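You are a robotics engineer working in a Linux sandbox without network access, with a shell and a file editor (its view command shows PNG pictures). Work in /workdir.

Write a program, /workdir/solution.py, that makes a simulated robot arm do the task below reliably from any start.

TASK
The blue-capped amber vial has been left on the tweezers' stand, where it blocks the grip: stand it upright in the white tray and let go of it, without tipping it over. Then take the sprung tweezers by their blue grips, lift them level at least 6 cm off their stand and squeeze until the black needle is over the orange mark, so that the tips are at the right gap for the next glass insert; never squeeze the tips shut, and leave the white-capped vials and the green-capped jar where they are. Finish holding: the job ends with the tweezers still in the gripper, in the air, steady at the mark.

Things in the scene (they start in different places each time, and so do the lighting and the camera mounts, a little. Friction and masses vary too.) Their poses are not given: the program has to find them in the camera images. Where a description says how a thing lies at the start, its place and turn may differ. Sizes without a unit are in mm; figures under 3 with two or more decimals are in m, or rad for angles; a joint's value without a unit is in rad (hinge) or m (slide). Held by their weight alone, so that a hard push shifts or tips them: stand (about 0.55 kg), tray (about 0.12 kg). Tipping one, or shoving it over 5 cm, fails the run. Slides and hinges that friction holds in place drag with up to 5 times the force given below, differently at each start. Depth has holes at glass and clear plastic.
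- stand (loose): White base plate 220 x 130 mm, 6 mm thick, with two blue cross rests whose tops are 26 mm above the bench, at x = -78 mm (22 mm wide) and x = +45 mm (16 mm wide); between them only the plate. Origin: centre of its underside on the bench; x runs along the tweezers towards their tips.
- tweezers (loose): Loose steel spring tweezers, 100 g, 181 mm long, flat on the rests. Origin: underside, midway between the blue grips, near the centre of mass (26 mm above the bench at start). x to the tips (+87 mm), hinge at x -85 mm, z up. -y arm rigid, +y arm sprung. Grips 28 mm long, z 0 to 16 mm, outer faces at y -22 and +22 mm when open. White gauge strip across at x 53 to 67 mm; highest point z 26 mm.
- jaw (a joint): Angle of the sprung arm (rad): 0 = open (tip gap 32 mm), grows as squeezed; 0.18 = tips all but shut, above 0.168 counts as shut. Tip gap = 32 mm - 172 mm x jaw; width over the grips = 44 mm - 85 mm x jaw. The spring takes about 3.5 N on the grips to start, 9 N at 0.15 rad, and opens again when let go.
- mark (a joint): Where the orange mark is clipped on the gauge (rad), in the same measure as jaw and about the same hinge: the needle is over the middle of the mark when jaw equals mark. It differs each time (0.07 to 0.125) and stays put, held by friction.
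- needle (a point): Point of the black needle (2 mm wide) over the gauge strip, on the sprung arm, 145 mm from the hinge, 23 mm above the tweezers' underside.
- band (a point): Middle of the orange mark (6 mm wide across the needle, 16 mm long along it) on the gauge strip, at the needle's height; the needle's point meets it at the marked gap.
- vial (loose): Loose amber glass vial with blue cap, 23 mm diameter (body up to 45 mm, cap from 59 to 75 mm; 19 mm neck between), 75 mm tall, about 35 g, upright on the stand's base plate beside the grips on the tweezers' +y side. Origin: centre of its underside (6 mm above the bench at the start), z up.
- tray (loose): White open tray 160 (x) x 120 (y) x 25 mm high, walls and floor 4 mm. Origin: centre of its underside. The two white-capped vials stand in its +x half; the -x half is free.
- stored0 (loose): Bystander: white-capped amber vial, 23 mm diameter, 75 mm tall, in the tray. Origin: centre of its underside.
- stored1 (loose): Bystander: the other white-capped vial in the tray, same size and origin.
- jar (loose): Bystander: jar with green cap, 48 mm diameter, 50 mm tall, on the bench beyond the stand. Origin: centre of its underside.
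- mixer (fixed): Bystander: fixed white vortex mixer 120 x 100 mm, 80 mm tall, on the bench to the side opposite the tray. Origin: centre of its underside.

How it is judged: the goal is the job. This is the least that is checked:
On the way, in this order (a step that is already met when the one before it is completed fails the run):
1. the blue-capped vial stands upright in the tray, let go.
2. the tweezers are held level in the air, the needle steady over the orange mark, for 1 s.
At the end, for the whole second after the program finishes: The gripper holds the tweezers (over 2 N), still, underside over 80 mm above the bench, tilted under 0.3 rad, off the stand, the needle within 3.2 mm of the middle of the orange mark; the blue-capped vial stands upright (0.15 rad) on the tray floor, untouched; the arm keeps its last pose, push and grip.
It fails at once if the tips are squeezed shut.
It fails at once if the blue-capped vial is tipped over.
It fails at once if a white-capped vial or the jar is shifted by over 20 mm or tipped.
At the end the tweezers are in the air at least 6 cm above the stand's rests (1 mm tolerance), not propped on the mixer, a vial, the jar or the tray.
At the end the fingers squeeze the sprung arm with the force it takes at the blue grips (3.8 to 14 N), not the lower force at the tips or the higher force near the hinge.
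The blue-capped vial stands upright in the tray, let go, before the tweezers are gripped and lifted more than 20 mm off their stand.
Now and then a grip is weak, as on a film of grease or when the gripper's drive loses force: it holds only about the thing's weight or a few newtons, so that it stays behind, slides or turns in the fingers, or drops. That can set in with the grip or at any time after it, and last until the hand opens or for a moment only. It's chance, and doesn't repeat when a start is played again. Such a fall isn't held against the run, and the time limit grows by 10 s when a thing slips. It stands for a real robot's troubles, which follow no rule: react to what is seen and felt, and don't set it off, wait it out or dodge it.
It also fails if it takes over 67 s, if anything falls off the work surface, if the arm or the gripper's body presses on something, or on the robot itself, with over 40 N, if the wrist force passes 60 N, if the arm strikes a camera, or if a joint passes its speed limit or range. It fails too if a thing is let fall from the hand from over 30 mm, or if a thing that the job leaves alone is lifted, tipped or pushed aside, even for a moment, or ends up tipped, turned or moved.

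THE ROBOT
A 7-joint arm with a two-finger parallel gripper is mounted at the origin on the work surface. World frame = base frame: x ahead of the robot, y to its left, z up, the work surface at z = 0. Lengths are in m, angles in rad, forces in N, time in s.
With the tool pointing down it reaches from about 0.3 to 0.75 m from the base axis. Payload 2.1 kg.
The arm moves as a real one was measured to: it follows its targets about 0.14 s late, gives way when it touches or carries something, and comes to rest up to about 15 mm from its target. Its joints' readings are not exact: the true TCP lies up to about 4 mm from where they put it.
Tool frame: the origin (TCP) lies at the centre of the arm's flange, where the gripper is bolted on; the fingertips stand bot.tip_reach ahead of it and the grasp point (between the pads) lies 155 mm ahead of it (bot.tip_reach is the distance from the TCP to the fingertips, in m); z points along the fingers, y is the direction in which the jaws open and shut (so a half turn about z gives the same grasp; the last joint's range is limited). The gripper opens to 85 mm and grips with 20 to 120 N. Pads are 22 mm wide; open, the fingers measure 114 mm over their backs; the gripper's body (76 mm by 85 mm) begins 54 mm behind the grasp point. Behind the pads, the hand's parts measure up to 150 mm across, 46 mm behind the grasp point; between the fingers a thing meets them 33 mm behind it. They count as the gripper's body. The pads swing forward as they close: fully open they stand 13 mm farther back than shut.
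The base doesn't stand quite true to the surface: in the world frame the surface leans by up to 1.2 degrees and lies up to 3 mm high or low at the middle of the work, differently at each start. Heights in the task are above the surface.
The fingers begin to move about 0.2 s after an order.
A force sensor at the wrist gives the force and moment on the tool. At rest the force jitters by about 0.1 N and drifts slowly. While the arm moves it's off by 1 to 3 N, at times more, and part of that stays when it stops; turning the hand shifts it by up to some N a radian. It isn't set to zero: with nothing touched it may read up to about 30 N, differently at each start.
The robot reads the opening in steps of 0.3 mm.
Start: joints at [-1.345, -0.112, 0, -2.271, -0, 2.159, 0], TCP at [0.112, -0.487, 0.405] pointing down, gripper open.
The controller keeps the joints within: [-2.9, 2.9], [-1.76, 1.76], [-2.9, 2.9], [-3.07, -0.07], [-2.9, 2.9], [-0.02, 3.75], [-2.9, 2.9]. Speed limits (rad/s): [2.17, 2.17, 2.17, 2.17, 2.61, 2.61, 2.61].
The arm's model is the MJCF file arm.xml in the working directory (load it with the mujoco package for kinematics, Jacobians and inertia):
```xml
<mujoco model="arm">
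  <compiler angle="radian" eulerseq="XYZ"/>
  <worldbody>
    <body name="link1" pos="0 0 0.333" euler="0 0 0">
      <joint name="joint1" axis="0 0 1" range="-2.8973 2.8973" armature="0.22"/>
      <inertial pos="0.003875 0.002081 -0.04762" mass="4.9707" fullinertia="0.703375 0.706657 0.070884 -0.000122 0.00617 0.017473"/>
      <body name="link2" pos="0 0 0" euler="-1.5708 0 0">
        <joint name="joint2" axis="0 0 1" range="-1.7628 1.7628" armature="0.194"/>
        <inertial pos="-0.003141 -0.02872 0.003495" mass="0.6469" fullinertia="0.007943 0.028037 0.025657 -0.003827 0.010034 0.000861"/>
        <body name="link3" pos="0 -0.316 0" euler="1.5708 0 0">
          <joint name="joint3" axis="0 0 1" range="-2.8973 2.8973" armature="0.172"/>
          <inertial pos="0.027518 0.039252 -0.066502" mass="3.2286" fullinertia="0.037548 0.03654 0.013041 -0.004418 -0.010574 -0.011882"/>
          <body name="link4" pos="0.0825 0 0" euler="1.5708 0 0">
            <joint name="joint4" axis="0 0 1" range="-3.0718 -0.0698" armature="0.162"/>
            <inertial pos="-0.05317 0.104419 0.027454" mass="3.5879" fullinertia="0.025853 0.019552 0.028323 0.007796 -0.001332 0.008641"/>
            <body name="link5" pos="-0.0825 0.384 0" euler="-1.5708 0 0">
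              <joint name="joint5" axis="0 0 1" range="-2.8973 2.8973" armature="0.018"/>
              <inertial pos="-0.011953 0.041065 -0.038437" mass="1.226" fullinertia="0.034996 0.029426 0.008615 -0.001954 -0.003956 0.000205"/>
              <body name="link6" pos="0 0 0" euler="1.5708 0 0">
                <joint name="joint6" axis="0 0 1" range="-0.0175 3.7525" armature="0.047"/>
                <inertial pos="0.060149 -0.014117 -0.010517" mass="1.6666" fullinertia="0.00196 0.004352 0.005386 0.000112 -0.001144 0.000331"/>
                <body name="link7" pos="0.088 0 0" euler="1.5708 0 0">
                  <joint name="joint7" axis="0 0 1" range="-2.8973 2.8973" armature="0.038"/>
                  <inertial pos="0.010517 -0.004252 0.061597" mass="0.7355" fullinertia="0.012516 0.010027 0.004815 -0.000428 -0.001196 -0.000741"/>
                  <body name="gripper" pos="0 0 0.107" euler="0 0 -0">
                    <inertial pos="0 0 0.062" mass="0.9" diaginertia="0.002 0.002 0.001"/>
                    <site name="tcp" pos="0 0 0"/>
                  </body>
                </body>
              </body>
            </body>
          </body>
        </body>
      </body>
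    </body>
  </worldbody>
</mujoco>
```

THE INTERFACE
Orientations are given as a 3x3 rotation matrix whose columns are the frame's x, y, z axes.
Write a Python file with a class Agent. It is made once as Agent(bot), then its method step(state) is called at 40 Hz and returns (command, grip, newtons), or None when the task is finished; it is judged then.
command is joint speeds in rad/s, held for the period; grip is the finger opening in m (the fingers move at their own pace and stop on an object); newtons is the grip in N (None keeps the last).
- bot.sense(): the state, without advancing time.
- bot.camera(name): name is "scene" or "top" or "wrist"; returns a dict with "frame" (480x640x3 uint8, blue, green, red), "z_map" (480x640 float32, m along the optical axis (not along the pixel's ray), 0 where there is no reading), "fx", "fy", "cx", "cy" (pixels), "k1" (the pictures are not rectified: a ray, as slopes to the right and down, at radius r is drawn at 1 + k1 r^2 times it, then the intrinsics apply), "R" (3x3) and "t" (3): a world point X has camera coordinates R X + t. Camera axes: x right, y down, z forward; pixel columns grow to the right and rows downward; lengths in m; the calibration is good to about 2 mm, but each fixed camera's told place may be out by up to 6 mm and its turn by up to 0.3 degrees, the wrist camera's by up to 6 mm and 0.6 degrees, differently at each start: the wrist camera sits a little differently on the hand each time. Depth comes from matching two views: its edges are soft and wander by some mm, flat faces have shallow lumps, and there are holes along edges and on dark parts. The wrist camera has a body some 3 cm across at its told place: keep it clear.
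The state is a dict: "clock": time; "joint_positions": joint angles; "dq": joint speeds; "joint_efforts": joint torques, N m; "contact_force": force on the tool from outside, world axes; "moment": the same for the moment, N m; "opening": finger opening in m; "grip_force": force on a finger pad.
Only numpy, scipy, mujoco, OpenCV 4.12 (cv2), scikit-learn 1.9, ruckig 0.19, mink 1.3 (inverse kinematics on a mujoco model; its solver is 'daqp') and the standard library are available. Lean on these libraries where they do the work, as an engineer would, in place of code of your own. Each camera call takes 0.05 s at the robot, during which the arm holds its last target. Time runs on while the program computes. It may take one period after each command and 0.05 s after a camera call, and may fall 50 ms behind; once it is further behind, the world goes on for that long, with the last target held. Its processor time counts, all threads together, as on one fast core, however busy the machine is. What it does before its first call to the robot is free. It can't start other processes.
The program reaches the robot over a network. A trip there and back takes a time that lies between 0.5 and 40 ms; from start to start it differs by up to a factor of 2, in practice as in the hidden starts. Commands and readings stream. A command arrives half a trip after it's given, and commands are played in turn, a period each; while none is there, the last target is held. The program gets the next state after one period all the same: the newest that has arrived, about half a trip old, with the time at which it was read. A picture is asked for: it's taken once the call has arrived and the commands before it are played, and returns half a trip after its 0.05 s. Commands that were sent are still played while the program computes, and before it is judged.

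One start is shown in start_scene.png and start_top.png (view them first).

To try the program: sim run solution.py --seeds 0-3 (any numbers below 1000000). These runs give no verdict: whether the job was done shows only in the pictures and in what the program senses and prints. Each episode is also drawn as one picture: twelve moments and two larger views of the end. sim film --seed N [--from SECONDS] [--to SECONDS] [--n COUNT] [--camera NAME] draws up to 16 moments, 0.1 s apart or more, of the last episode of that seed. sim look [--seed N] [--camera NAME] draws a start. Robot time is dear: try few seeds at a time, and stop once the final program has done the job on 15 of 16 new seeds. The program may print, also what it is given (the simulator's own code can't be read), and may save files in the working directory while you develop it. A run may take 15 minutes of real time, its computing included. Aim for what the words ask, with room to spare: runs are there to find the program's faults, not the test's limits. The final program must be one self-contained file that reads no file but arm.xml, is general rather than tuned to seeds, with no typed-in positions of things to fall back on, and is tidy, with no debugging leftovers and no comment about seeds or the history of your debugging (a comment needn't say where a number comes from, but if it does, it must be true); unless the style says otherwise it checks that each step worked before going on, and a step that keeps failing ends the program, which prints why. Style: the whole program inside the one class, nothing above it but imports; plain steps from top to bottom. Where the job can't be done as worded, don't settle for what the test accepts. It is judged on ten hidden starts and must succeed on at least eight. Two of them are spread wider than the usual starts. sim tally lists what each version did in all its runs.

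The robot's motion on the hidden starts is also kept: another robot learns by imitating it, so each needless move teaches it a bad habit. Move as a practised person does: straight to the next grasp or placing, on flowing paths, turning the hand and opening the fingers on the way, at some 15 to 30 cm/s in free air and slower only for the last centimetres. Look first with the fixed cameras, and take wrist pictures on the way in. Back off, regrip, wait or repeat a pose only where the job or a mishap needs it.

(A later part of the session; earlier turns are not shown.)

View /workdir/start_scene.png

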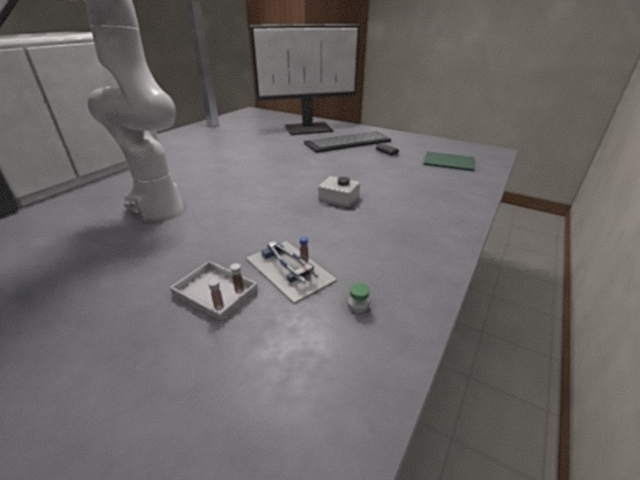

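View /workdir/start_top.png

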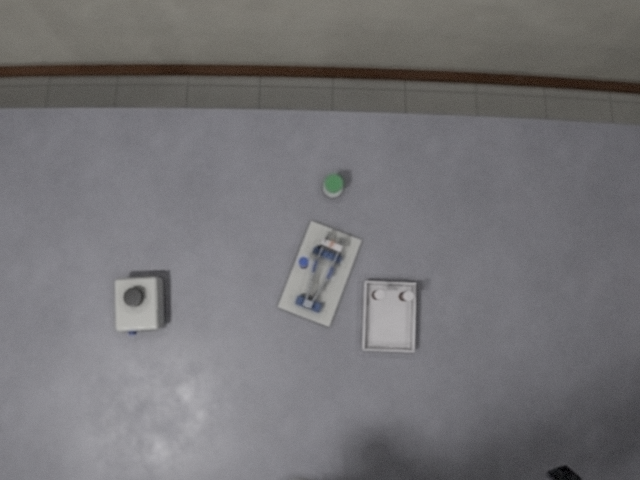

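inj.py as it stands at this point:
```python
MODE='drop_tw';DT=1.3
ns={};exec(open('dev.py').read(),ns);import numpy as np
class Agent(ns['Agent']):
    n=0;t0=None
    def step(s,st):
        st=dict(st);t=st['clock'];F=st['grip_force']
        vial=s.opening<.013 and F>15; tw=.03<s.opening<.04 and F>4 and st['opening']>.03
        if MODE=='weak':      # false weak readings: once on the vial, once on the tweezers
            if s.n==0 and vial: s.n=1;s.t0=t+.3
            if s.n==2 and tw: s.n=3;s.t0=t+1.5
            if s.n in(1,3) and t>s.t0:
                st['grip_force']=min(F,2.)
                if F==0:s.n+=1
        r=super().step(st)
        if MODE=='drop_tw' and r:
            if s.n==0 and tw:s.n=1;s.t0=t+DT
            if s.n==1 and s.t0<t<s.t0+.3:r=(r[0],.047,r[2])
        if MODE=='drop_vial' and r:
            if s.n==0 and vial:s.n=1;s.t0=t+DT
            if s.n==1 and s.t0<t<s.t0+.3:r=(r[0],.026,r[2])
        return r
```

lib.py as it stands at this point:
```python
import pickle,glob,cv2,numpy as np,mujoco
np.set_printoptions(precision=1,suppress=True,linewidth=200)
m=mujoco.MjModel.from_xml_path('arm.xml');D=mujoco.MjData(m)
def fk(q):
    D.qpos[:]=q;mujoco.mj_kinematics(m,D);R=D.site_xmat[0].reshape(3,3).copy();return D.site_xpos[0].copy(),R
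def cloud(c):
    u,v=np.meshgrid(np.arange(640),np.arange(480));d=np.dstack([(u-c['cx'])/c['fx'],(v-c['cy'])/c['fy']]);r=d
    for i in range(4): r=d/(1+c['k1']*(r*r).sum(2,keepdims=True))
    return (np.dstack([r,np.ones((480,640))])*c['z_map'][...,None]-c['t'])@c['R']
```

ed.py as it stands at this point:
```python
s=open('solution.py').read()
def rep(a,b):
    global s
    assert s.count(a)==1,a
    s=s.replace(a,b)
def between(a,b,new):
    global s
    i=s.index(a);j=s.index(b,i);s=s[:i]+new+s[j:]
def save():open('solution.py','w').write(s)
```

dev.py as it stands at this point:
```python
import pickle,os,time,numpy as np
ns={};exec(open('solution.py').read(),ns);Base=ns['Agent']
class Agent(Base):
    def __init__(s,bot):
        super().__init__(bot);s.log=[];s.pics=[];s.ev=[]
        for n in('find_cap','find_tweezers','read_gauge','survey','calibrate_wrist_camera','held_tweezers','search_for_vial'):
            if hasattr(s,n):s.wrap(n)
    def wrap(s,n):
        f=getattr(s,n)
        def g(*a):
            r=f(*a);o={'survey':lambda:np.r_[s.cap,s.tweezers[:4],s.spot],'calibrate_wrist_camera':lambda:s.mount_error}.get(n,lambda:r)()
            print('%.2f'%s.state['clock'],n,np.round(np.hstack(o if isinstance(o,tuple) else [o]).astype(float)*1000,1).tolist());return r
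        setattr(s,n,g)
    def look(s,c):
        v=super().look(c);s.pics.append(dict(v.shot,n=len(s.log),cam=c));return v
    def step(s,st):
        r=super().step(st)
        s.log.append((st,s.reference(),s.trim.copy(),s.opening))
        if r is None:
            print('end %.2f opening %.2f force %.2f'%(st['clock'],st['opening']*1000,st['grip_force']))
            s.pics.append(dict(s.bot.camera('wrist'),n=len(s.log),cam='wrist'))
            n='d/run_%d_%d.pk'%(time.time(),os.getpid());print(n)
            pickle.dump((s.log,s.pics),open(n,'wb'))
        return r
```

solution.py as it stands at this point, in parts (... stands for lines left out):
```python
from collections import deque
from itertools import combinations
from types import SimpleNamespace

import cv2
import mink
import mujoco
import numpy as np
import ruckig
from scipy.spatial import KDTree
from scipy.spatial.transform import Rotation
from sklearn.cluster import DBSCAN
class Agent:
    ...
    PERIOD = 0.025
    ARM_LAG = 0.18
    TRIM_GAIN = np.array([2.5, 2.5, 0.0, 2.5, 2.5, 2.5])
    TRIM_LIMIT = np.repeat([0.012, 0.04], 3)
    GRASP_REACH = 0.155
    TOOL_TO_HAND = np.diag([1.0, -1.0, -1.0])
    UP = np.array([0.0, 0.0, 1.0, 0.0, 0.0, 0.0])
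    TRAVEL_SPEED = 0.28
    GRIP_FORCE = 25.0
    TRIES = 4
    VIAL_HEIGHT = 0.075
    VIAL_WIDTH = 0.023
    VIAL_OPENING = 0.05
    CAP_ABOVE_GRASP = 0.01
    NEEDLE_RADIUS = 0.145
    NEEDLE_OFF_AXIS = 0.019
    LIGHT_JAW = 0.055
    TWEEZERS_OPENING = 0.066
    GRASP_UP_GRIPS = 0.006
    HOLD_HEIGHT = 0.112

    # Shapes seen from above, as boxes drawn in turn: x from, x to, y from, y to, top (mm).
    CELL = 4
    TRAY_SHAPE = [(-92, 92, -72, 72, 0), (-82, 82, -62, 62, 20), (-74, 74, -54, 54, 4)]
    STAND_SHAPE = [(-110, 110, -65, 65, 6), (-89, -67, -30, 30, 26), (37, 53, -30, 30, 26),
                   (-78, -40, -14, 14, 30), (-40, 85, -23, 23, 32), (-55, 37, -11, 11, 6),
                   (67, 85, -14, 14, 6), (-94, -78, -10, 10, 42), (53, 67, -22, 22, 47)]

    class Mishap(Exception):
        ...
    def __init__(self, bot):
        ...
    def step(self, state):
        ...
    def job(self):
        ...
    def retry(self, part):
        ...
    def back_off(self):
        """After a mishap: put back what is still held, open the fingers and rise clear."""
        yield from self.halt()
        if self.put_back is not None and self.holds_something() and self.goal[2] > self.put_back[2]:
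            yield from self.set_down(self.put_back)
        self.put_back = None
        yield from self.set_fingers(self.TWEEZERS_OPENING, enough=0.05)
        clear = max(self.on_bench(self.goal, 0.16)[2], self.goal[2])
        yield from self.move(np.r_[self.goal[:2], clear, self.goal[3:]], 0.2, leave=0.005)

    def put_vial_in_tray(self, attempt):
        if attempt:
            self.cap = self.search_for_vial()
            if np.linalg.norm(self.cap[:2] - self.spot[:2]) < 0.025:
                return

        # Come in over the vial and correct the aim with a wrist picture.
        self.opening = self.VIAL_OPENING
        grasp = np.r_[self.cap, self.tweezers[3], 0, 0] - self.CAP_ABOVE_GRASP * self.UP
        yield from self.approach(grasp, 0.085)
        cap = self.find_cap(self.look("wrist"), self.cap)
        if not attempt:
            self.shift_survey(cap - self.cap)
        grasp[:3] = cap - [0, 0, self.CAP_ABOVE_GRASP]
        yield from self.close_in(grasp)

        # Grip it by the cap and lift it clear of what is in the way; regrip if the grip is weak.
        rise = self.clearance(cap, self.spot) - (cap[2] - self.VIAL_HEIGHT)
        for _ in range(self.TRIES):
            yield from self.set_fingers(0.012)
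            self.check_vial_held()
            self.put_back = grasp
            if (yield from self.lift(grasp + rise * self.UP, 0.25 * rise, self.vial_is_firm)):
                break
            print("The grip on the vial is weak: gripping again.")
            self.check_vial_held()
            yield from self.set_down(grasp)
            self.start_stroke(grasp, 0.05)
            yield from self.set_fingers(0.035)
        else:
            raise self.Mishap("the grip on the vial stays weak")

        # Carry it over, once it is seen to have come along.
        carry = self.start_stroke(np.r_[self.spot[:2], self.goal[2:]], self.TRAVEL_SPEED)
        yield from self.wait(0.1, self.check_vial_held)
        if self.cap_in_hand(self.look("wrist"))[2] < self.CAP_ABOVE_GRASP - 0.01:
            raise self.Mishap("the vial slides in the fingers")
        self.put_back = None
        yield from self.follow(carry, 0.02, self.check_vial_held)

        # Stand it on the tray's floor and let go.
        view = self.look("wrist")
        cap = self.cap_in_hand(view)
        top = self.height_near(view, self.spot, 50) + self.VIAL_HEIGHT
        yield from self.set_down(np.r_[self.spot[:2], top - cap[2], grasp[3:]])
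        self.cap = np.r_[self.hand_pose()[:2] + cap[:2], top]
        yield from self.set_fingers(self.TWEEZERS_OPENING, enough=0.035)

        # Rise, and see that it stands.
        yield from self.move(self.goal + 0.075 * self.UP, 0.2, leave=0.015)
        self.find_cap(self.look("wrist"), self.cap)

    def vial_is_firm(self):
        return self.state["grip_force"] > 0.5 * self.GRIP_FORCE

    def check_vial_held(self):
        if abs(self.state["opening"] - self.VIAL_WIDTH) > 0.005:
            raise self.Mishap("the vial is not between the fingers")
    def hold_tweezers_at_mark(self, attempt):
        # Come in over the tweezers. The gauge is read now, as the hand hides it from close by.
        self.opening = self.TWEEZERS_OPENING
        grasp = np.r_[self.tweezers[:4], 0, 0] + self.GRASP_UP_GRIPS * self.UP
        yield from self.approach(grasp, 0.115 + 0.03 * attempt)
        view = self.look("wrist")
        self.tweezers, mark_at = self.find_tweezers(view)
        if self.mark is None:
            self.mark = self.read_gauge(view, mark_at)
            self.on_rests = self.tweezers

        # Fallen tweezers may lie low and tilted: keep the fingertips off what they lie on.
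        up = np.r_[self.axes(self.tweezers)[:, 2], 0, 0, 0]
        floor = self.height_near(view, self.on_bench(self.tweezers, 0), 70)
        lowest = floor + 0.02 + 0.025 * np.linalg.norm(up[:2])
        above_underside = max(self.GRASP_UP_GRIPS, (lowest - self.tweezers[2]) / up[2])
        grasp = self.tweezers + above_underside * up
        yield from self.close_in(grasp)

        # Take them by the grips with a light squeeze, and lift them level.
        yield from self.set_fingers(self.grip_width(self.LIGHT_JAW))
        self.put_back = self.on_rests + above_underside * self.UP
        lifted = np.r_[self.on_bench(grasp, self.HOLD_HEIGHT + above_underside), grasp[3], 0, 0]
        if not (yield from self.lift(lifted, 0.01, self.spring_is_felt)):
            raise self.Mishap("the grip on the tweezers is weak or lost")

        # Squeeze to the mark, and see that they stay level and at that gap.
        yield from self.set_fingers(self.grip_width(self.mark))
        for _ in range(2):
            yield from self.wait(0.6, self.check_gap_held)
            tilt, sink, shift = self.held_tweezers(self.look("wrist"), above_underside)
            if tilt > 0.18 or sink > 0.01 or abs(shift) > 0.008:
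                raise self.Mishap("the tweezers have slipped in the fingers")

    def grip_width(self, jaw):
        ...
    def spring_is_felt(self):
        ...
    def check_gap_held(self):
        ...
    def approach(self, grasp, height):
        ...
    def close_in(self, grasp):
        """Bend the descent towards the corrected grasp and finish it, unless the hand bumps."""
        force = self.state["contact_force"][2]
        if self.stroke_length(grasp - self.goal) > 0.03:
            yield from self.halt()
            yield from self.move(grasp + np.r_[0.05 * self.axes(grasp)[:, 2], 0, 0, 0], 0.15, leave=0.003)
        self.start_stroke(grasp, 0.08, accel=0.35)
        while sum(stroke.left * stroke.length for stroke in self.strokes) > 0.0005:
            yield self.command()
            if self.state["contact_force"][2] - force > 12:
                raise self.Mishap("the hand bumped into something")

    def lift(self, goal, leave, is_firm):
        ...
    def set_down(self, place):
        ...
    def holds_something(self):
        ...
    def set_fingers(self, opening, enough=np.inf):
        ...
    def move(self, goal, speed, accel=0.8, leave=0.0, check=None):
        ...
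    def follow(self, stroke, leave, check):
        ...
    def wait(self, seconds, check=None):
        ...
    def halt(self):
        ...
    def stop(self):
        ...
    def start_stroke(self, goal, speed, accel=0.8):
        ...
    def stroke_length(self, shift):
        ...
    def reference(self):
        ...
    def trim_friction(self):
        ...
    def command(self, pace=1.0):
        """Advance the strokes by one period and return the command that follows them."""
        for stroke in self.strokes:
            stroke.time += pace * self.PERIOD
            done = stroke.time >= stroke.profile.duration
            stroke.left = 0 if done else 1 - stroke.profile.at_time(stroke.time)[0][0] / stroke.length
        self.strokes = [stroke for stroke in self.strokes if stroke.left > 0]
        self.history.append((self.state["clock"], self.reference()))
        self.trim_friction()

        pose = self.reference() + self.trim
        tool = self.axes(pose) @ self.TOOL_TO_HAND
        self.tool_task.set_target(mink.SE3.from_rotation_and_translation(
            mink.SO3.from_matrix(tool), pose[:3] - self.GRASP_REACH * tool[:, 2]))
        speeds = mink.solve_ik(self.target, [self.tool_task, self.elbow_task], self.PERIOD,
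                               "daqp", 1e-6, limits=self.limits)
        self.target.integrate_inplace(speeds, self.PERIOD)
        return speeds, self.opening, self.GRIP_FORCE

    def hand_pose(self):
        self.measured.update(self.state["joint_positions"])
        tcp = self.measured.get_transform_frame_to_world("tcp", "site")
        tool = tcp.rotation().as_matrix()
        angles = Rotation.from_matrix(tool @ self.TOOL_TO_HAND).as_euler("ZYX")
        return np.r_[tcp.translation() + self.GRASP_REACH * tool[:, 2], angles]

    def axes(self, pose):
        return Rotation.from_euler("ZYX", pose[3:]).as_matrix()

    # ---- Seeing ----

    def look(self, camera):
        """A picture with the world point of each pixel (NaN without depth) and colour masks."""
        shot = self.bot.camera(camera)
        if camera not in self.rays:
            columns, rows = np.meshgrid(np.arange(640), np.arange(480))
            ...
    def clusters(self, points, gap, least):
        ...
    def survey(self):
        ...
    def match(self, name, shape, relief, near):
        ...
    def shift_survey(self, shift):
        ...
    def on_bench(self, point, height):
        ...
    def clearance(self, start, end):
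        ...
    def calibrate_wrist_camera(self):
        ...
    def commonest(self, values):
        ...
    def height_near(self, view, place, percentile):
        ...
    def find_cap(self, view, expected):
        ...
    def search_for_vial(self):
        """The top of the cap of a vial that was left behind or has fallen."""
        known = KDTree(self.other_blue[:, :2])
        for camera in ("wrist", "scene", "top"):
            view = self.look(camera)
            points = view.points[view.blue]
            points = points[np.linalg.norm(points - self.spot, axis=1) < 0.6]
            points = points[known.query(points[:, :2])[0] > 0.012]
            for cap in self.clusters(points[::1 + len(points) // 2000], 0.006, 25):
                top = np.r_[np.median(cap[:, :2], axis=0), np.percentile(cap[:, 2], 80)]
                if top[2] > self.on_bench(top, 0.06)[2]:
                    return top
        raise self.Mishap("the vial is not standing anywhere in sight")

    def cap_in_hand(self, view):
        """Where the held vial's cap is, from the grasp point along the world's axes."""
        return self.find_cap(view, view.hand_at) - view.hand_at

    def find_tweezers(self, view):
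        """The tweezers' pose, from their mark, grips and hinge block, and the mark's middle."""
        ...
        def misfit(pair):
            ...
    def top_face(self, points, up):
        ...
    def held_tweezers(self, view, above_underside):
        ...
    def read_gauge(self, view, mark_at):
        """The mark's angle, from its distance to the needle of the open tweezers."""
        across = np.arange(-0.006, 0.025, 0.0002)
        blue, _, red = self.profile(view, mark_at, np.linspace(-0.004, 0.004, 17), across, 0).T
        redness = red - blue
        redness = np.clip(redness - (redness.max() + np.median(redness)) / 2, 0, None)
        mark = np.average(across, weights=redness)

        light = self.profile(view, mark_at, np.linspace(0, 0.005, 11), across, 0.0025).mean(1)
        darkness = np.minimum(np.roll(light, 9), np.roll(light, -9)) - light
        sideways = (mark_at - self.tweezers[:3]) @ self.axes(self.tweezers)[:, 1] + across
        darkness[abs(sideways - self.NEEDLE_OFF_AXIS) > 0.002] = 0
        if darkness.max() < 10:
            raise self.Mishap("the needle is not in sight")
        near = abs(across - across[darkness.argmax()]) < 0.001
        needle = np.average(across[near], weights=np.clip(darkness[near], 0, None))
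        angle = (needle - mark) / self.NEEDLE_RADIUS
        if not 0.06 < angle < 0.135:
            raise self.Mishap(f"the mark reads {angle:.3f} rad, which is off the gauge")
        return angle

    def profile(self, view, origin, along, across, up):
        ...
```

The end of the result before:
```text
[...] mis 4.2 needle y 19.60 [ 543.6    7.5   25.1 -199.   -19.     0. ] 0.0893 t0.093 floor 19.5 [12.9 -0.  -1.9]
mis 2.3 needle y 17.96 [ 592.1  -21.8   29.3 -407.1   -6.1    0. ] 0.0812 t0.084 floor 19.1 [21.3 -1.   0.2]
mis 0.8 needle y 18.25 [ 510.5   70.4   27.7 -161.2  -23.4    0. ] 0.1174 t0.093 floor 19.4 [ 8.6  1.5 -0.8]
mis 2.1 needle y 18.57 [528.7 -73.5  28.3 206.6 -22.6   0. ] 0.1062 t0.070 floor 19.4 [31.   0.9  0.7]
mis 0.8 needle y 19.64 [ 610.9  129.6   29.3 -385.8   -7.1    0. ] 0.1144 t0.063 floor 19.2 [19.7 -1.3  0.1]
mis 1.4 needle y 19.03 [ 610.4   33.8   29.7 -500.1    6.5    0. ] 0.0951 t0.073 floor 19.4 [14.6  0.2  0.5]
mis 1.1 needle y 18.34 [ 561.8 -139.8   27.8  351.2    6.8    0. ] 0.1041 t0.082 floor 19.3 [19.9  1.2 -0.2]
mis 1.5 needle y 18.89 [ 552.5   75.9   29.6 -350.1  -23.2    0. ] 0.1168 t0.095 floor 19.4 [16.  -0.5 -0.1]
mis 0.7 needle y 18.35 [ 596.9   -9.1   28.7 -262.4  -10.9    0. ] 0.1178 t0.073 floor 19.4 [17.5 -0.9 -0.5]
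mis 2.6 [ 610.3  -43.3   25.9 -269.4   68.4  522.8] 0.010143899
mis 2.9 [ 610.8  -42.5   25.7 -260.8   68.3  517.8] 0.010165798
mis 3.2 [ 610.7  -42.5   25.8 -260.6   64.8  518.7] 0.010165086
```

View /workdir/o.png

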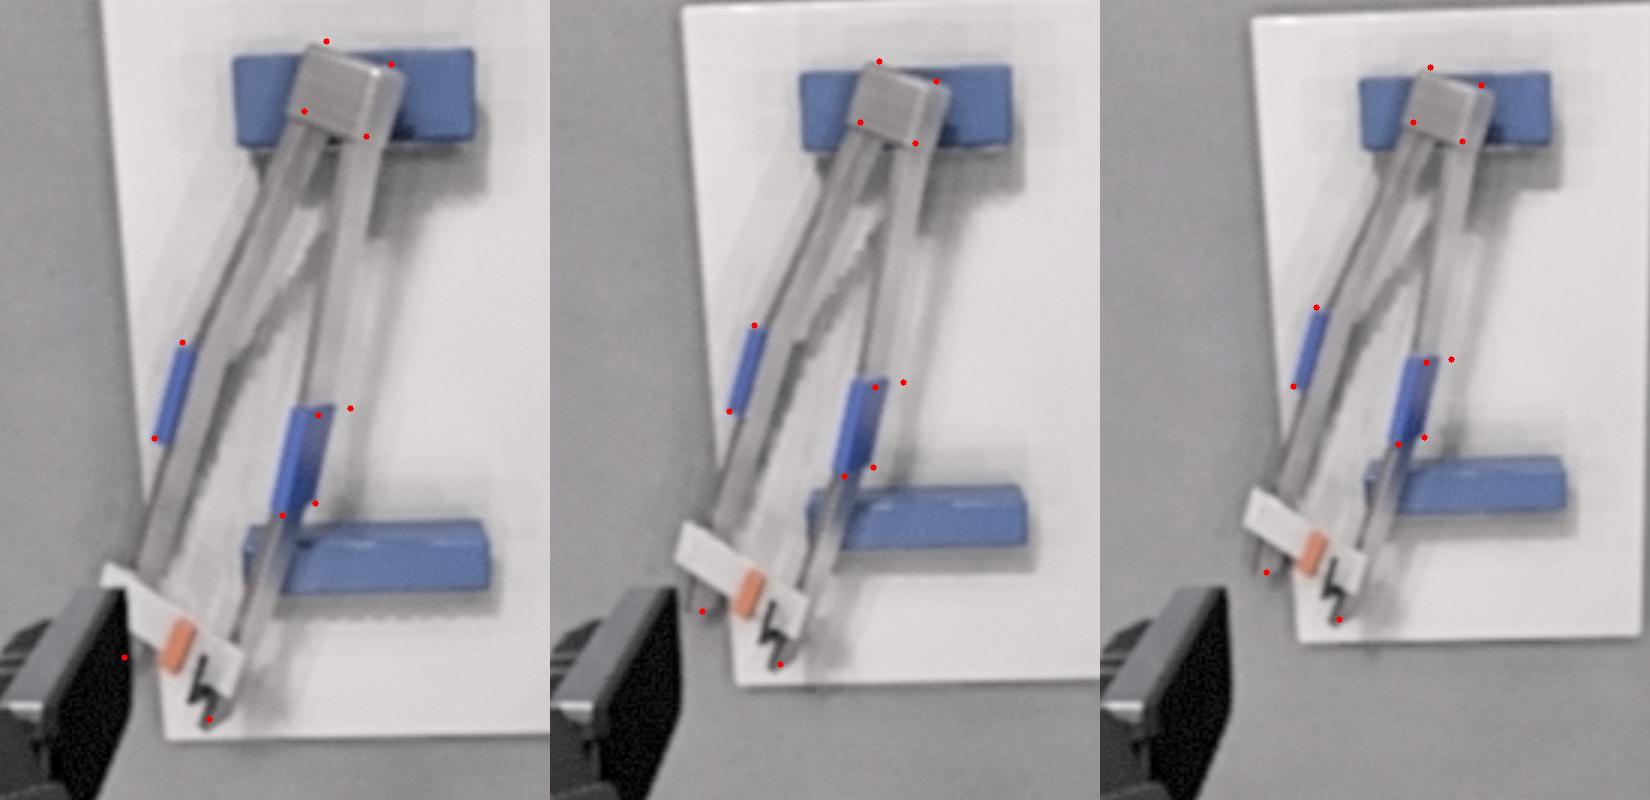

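```bash
cd /workdir; sed -i 's/NEEDLE_OFF_AXIS) > 0.002\]/NEEDLE_OFF_AXIS) > 0.0025]/' solution.py; cat > mk.sh <<'E'
(echo "MODE='$1';DT=$2"; cat inj_base.py) > inj.py; sim run inj.py --seeds $3 | grep -v -e survey -e calibrate -e printed
E
bash mk.sh drop_tw 1.3 31-31;bash mk.sh drop_tw 1.3 33-34; bash mk.sh drop_vial 1.2 35-36
```

```text
seed 31: ran (21.23 s, 0.17 s of it while the program computed)
  peaks (forces smoothed over 0.04 s; joint_speed as a share of its limit): {'wrist_N': 4.55, 'joint_speed': 0.39}
    3.41 find_cap [609.8, 24.3, 84.9]
    5.16 find_cap [610.0, 24.5, 111.6]
    6.37 find_cap [477.4, 232.4, 138.7]
    8.57 find_cap [455.0, 265.6, 81.1]
    10.34 find_tweezers [607.5, -21.7, 29.5, 63.4, -29.6, 0.0, 666.1, -9.9, 54.3]
    10.34 read_gauge [73.5]
    hold_tweezers_at_mark: the fingers do not hold the marked gap.
    14.72 find_tweezers [606.6, -39.3, 26.7, -132.1, 57.6, 460.9, 667.0, -49.5, 46.3]
    19.18 held_tweezers [12.6, -2.4, -0.5]
    19.82 held_tweezers [10.0, -2.6, -0.5]
    Done: the vial is in the tray and the tweezers are held at the mark.
    end 19.82 opening 37.93 force 6.06
    d/run_1799219075_8753.pk
seed 31 drawn, picture: /workdir/pics/film_32_31.png
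1 run
seed 33: ran (20.04 s, 0.17 s of it while the program computed)
  peaks (forces smoothed over 0.04 s; joint_speed as a share of its limit): {'wrist_N': 3.8, 'joint_speed': 0.33}
    3.63 find_cap [612.1, 115.1, 81.9]
    5.42 find_cap [613.1, 116.4, 109.0]
    6.51 find_cap [533.7, 312.5, 137.6]
    8.62 find_cap [524.4, 356.3, 80.4]
    10.28 find_tweezers [615.3, 69.8, 27.1, -136.2, 12.1, 0.0, 675.9, 68.0, 49.0]
    10.28 read_gauge [85.4]
    hold_tweezers_at_mark: the fingers do not hold the marked gap.
    14.72 find_tweezers [612.3, 60.5, 27.1, -253.7, 10.5, 0.0, 672.1, 51.0, 49.4]
    17.96 held_tweezers [7.4, -2.1, 2.6]
    18.62 held_tweezers [15.0, -2.1, 2.5]
    Done: the vial is in the tray and the tweezers are held at the mark.
    end 18.62 opening 36.89 force 6.57
    d/run_1799219162_9891.pk
seed 34: ran (19.62 s, 0.16 s of it while the program computed)
  peaks (forces smoothed over 0.04 s; joint_speed as a share of its limit): {'wrist_N': 4.11, 'joint_speed': 0.38}
    3.49 find_cap [478.0, 175.7, 81.6]
    5.24 find_cap [482.7, 177.0, 106.8]
    6.25 find_cap [464.9, 356.3, 144.5]
    8.38 find_cap [473.2, 414.2, 81.5]
    9.93 find_tweezers [508.1, 141.5, 26.4, 247.7, -2.1, 0.0, 564.9, 161.5, 49.1]
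    9.93 read_gauge [94.6]
    hold_tweezers_at_mark: the fingers do not hold the marked gap.
    14.36 find_tweezers [507.9, 131.1, 26.2, 305.8, -5.9, 0.0, 563.5, 153.7, 49.2]
    17.56 held_tweezers [6.6, 0.4, 1.9]
    18.22 held_tweezers [13.2, 0.3, 1.8]
    Done: the vial is in the tray and the tweezers are held at the mark.
    end 18.22 opening 36.19 force 6.82
    d/run_1799219156_9892.pk
seed 33 drawn, picture: /workdir/pics/film_34_33.png
seed 34 drawn, picture: /workdir/pics/film_34_34.png
2 run
seed 35: ran (10.47 s, 0.24 s of it while the program computed)
  peaks (forces smoothed over 0.04 s; joint_speed as a share of its limit): {'wrist_N': 1.89, 'joint_speed': 0.3}
    3.05 find_cap [527.7, -53.1, 83.4]
    4.84 find_cap [527.6, -53.0, 108.3]
    put_vial_in_tray: the vial is not between the fingers.
    put_vial_in_tray: the vial is not standing anywhere in sight.
    put_vial_in_tray: the vial is not standing anywhere in sight.
    put_vial_in_tray: the vial is not standing anywhere in sight.
    Stopped: put_vial_in_tray failed 4 times.
    end 9.11 opening 66.12 force 0.00
    d/run_1799219216_12650.pk
seed 36: ran (10.72 s, 0.27 s of it while the program computed)
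  peaks (forces smoothed over 0.04 s; joint_speed as a share of its limit): {'wrist_N': 2.09, 'joint_speed': 0.3}
    3.42 find_cap [619.2, -5.9, 84.7]
    5.20 find_cap [624.9, -5.9, 117.7]
    put_vial_in_tray: the vial is not between the fingers.
    put_vial_in_tray: the vial is not standing anywhere in sight.
    put_vial_in_tray: the vial is not standing anywhere in sight.
    put_vial_in_tray: the vial is not standing anywhere in sight.
    Stopped: put_vial_in_tray failed 4 times.
    end 9.36 opening 66.12 force 0.00
    d/run_1799219212_12651.pk
seed 35 drawn, picture: /workdir/pics/film_36_35.png
seed 36 drawn, picture: /workdir/pics/film_36_36.png
2 run
```

View /workdir/pics/film_32_31.png

```bash
cd /workdir; python - <<'E'
from lib import *
r=[]
for f in('d/run_1799219216_12650.pk','d/run_1799219212_12651.pk'):
    log,p=pickle.load(open(f,'rb'));r.append(np.hstack([c['frame'] for c in p[4:7]]));r.append(np.hstack([c['frame'] for c in p[-4:-1]]))
cv2.imwrite('o.png',np.vstack(r))
E
```

View /workdir/o.png

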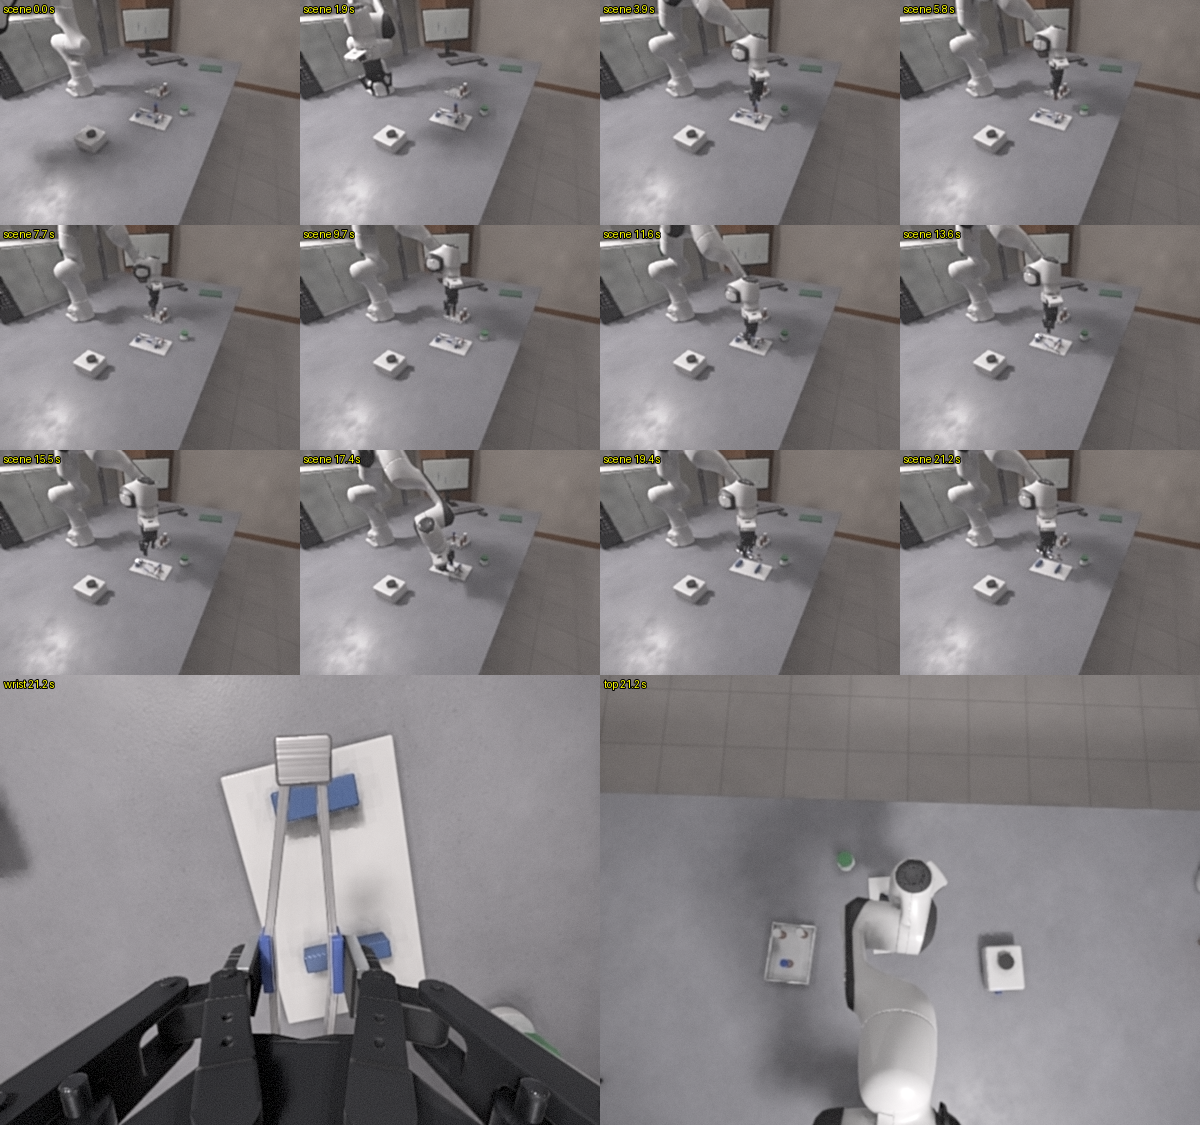

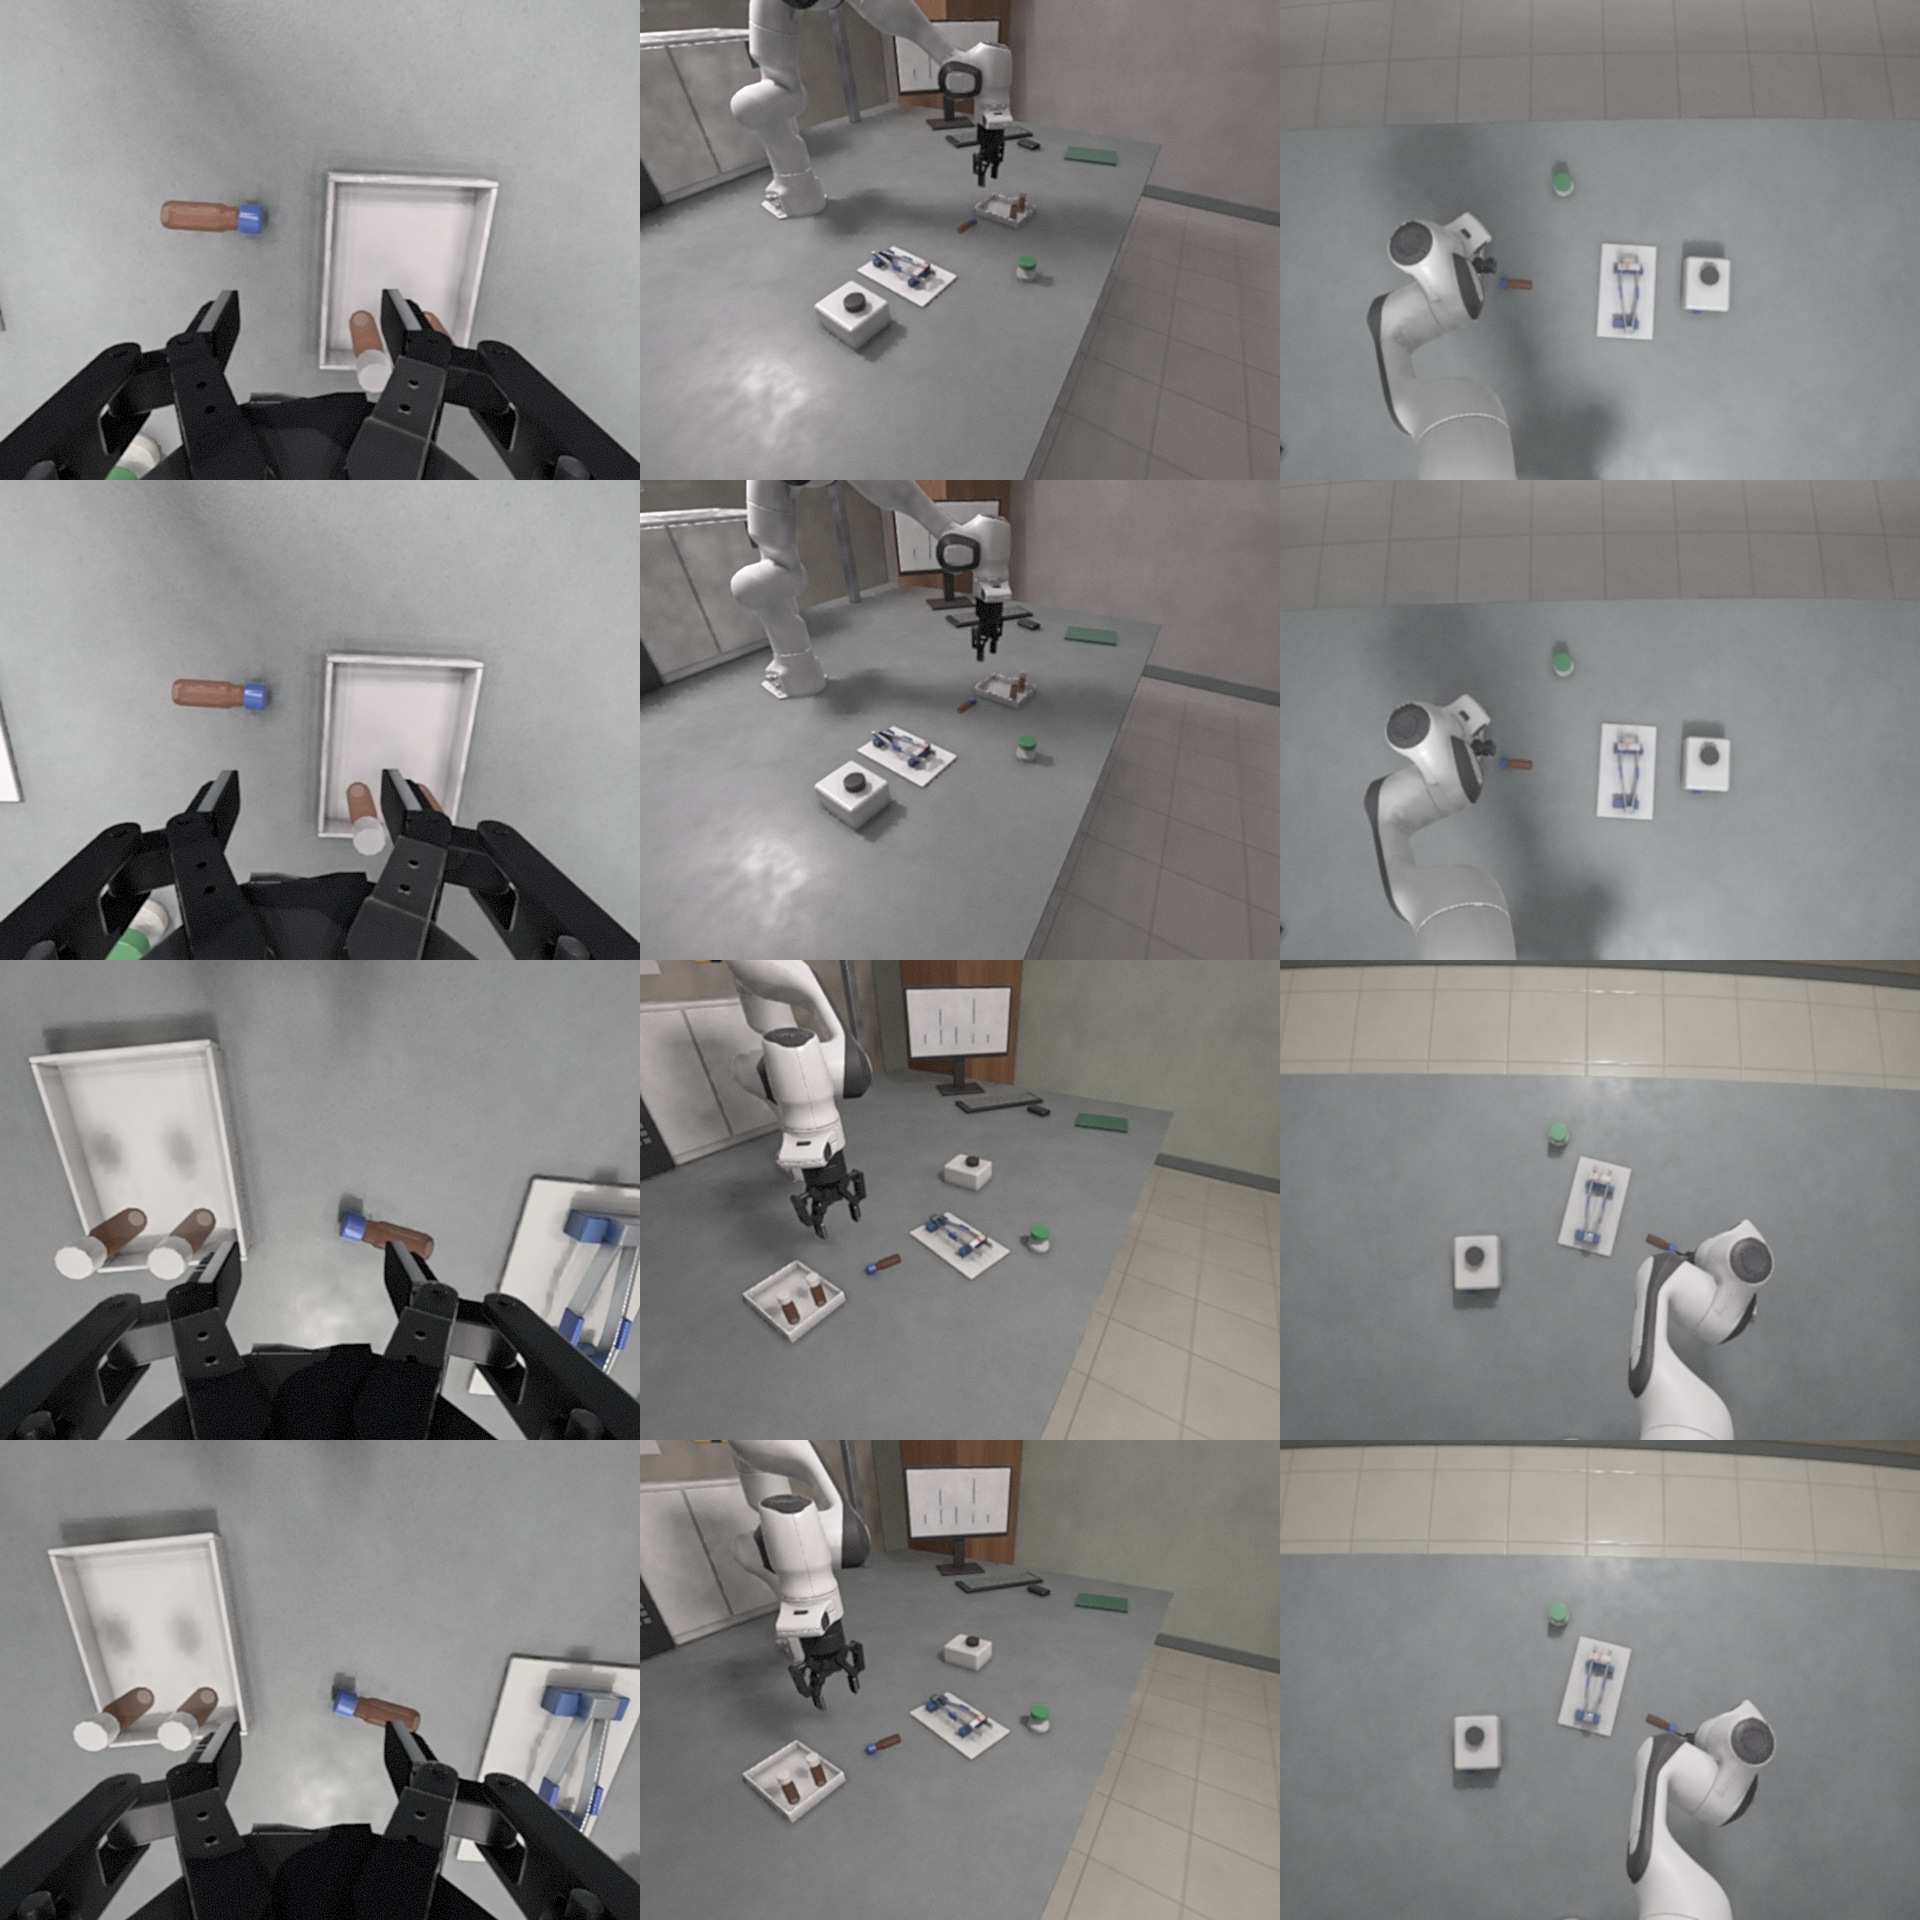

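```bash
cd /workdir; python - <<'E'
from ed import *
between("        if attempt:\n            self.cap = self.search","        # Come in over the vial",'''        if attempt:
            self.cap = self.search_for_vial()
            if self.cap[2] < self.on_bench(self.cap, 0.06)[2]:
                yield from self.stand_fallen_vial_in_tray()
                self.cap = self.find_cap(self.look("wrist"), self.spot + [0, 0, self.VIAL_HEIGHT])
            if np.linalg.norm(self.cap[:2] - self.spot[:2]) < 0.025:
                return

''')
rep("    def vial_is_firm(self):",'''    def stand_fallen_vial_in_tray(self):
        # Look at it from where the fingers do not hide it.
        self.opening = self.VIAL_OPENING
        yaw = self.tweezers[3]
        over = self.cap[:2] + 0.03 * np.array([np.cos(yaw), np.sin(yaw)])
        high = self.on_bench(over, self.SAFE_HEIGHT)[2]
        yield from self.move(np.r_[over, high, yaw, 0, 0], self.TRAVEL_SPEED)
        middle, to_cap = self.find_lying_vial(self.look("wrist"), self.cap)
        pick, place = self.plan_standing_up(middle, to_cap)

        # Grip its body with the hand leaning towards the cap.
        yield from self.move(np.r_[self.backed(pick, 0.05)[:2], high, pick[3:]], self.TRAVEL_SPEED, leave=0.02)
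        yield from self.close_in(pick)
        yield from self.set_fingers(0.012)
        self.check_vial_held()
        self.put_back = pick
        if not (yield from self.lift(np.r_[pick[:2], high, pick[3:]], 0.04, self.vial_is_firm)):
            raise self.Mishap("the grip on the fallen vial is weak")
        self.put_back = None

        # Swing it upright on the way to the tray, stand it there and draw the hand back.
        yield from self.move(np.r_[place[:2], high, place[3:]], self.TRAVEL_SPEED, leave=0.01,
                             check=self.check_vial_held)
        yield from self.set_down(place)
        yield from self.set_fingers(self.VIAL_OPENING, enough=0.04)
        yield from self.move(self.backed(self.goal, 0.06), 0.15, leave=0.01)
        yield from self.move(np.r_[self.goal[:2], high, self.goal[3:]], 0.2, leave=0.03)
        yield from self.move(np.r_[place[:2], high, yaw, 0, 0], self.TRAVEL_SPEED)

    def plan_standing_up(self, middle, to_cap):
        """Hand poses, a quarter turn of pitch apart, to take a lying vial and to stand it."""
        for lean, side in product((0.8, 0.6, 0.4), (1, -1)):
            yaw = np.arctan2(side * to_cap[1], side * to_cap[0])
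            above_axis = 0.0185 * np.cos(lean) + 0.011 * np.sin(lean) + 0.003 - self.VIAL_WIDTH / 2
            pick = np.r_[middle, yaw, side * lean, 0] + above_axis * self.UP
            if not self.is_free(pick):
                continue
            for heading in sorted(np.arange(-2.5, 2.6, 0.5), key=lambda angle: abs(angle - yaw)):
                offset = -side * above_axis * np.array([np.cos(heading), np.sin(heading)])
                place = np.r_[self.spot + np.r_[offset, self.VIAL_HEIGHT / 2],
                              heading, side * (lean - np.pi / 2), 0]
                if self.is_free(place):
                    return pick, place
        raise self.Mishap("the fallen vial lies where the hand cannot take it")

    def is_free(self, pose):
        """Whether the hand fits among the things at a pose, and the arm reaches it."""
        x, y, z = (1000 * (self.obstacles - pose[:3]) @ self.axes(pose)).T
        if abs(pose[3]) > 2.7 or any(np.any((x > x0) & (x < x1) & (abs(y) < half) & (z > z0) & (z < z1))
                                     for x0, x1, half, z0, z1 in self.HAND_SHAPE):
            return False
        trial = mink.Configuration(self.target.model, self.target.q)
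        for share in np.linspace(0, 1.5, 90).clip(max=1):
            self.track(trial, self.goal + share * (pose - self.goal))
        return np.linalg.norm(self.tool_task.compute_error(trial)) < 0.001 and abs(trial.q[2]) < 0.3

    def vial_is_firm(self):''')
between("        pose = self.reference() + self.trim\n","    def hand_pose",'''        return self.track(self.target, self.reference() + self.trim), self.opening, self.GRIP_FORCE

    def track(self, arm, pose):
        """Step an arm model towards a hand pose for one period; return the joint speeds."""
        tool = self.axes(pose) @ self.TOOL_TO_HAND
        self.tool_task.set_target(mink.SE3.from_rotation_and_translation(
            mink.SO3.from_matrix(tool), self.backed(pose, self.GRASP_REACH)[:3]))
        speeds = mink.solve_ik(arm, [self.tool_task, self.elbow_task], self.PERIOD, "daqp", 1e-6,
                               limits=self.limits)
        arm.integrate_inplace(speeds, self.PERIOD)
        return speeds

''')
rep("self.trim_friction()\n\n","self.trim_friction()\n")
rep("    # ---- Seeing",'''    def backed(self, pose, distance):
        """A pose moved along its own z axis."""
        return np.r_[pose[:3] + distance * self.axes(pose)[:, 2], pose[3:]]

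    # ---- Seeing''')
rep("grasp + np.r_[0.05 * self.axes(grasp)[:, 2], 0, 0, 0]","self.backed(grasp, 0.05)")
rep("        up = np.r_[self.axes(self.tweezers)[:, 2], 0, 0, 0]\n","        up = self.axes(self.tweezers)[:, 2]\n")
rep("self.tweezers + above_underside * up","self.backed(self.tweezers, above_underside)")
between("            points = points[known.query","    def cap_in_hand",'''            standing = points[:, 2] > points[:, :2] @ self.bench[:2] + self.bench[2] + 0.06
            points = points[standing | (known.query(points[:, :2])[0] > 0.018)]
            caps = self.clusters(points[::1 + len(points) // 2000], 0.006, 25)
            if caps:
                return np.r_[np.median(caps[0][:, :2], axis=0), np.percentile(caps[0][:, 2], 90)]
        raise self.Mishap("the vial is nowhere in sight")

    def find_lying_vial(self, view, near):
        """The middle of a lying vial and the way to its cap, by its outline: glass has no depth."""
        blue = view.points[view.blue]
        blue = blue[np.linalg.norm(blue - near, axis=1) < 0.03]
        if len(blue) < 60:
            raise self.Mishap("the fallen vial's cap is not in sight")
        cap = self.top_face(blue, self.UP[:3])
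        level = np.percentile(blue[:, 2], 90) - self.VIAL_WIDTH / 2
        rays = self.rays["wrist"][view.orange | view.blue] @ view.shot["R"]
        seen = (view.eye + rays * (level - view.eye[2]) / rays[:, 2:] - cap)[:, :2]
        outline = max((seen[(abs(seen @ [np.cos(a), np.sin(a)] + 0.03) < 0.045)
                            & (abs(seen @ [-np.sin(a), np.cos(a)]) < 0.017)]
                       for a in np.arange(0, 2 * np.pi, 0.1)), key=len)
        middle = outline.mean(0)
        if np.linalg.norm(middle) < 0.02:
            raise self.Mishap("the fallen vial's body is not in sight")
        axis = np.linalg.eigh(np.cov(outline.T))[1][:, 1]
        return np.r_[cap[:2] + middle, level], -axis * np.sign(axis @ middle)

''')
rep("import combinations","import combinations, product")
rep("self.on_bench(self.goal, 0.16)","self.on_bench(self.goal, self.SAFE_HEIGHT)")
rep("    TRIES = 4\n","    SAFE_HEIGHT = 0.16\n    TRIES = 5\n")
rep("    # Shapes seen from above",'''    # Room for the fingers, linkage, body, wrist and camera: x from, x to, half width, z from, z to (mm).
    HAND_SHAPE = [(-15, 15, 42, -20, 30), (-24, 24, 70, 25, 70), (-42, 42, 46, 50, 160),
                  (-60, 60, 60, 155, 330), (-97, -40, 30, 100, 160)]

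    # Shapes seen from above''')
rep("0.115 + 0.03 * attempt","0.115 + 0.025 * attempt")
save()
E
sed -i "s/'search_for_vial'/'search_for_vial','find_lying_vial','plan_standing_up'/" dev.py
cat > g4.py <<'E'
from lib import *
import solution,time
class B:
    def camera(s,n):return s.c[n] if 'wrist' in s.c else s.c
for f in('d/run_1799219216_12650.pk','d/run_1799219212_12651.pk'):
    log,p=pickle.load(open(f,'rb'));b=B();a=solution.Agent(b);a.state=log[0][0];b.c=p[0];a.survey();b.c=p[1];a.calibrate_wrist_camera();b.c=p[2];a.shift_survey(a.find_cap(a.look('wrist'),a.cap)-a.cap)
    b.c=dict(zip(('wrist','scene','top'),p[-4:-1]));c=a.search_for_vial();print(c*1000);r=a.find_lying_vial(a.look('wrist'),c);print(r[0]*1000,r[1]*1000)
    a.state=log[-1][0];a.goal=a.hand_pose();a.target.update(a.state['joint_positions']);t=time.time();print(np.array(a.plan_standing_up(*r))*1000,time.time()-t)
    for n in('scene','top'):
        b.c['wrist']=dict(b.c['wrist'],frame=p[0]['frame']*0);print(a.search_for_vial()*1000);b.c[n]=dict(b.c[n],frame=p[0]['frame']*0)
        if '12651' in f:break
E
python g4.py
```

```text
[539.3 195.   28.1]
[538.1 164.4  16.6] [104.3 994.5]
[[ 538.1  164.4   28.9 1466.3  800.     0. ]
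 [ 551.6  309.7   47.9    0.  -770.8    0. ]] 0.19500446319580078
[ 448.2 -119.4   28. ]
[539.5 194.1  32.6]
[ 508.7 -234.    27.8]
[ 522.5 -209.7   16.3] [-379.6 -925.2]
[[  522.5  -209.7    28.6 -1960.1   800.      0. ]
 [  396.5  -375.8    50.1  -500.   -770.8     0. ]] 0.21579742431640625
[ 517.4 -233.    22.8]
```

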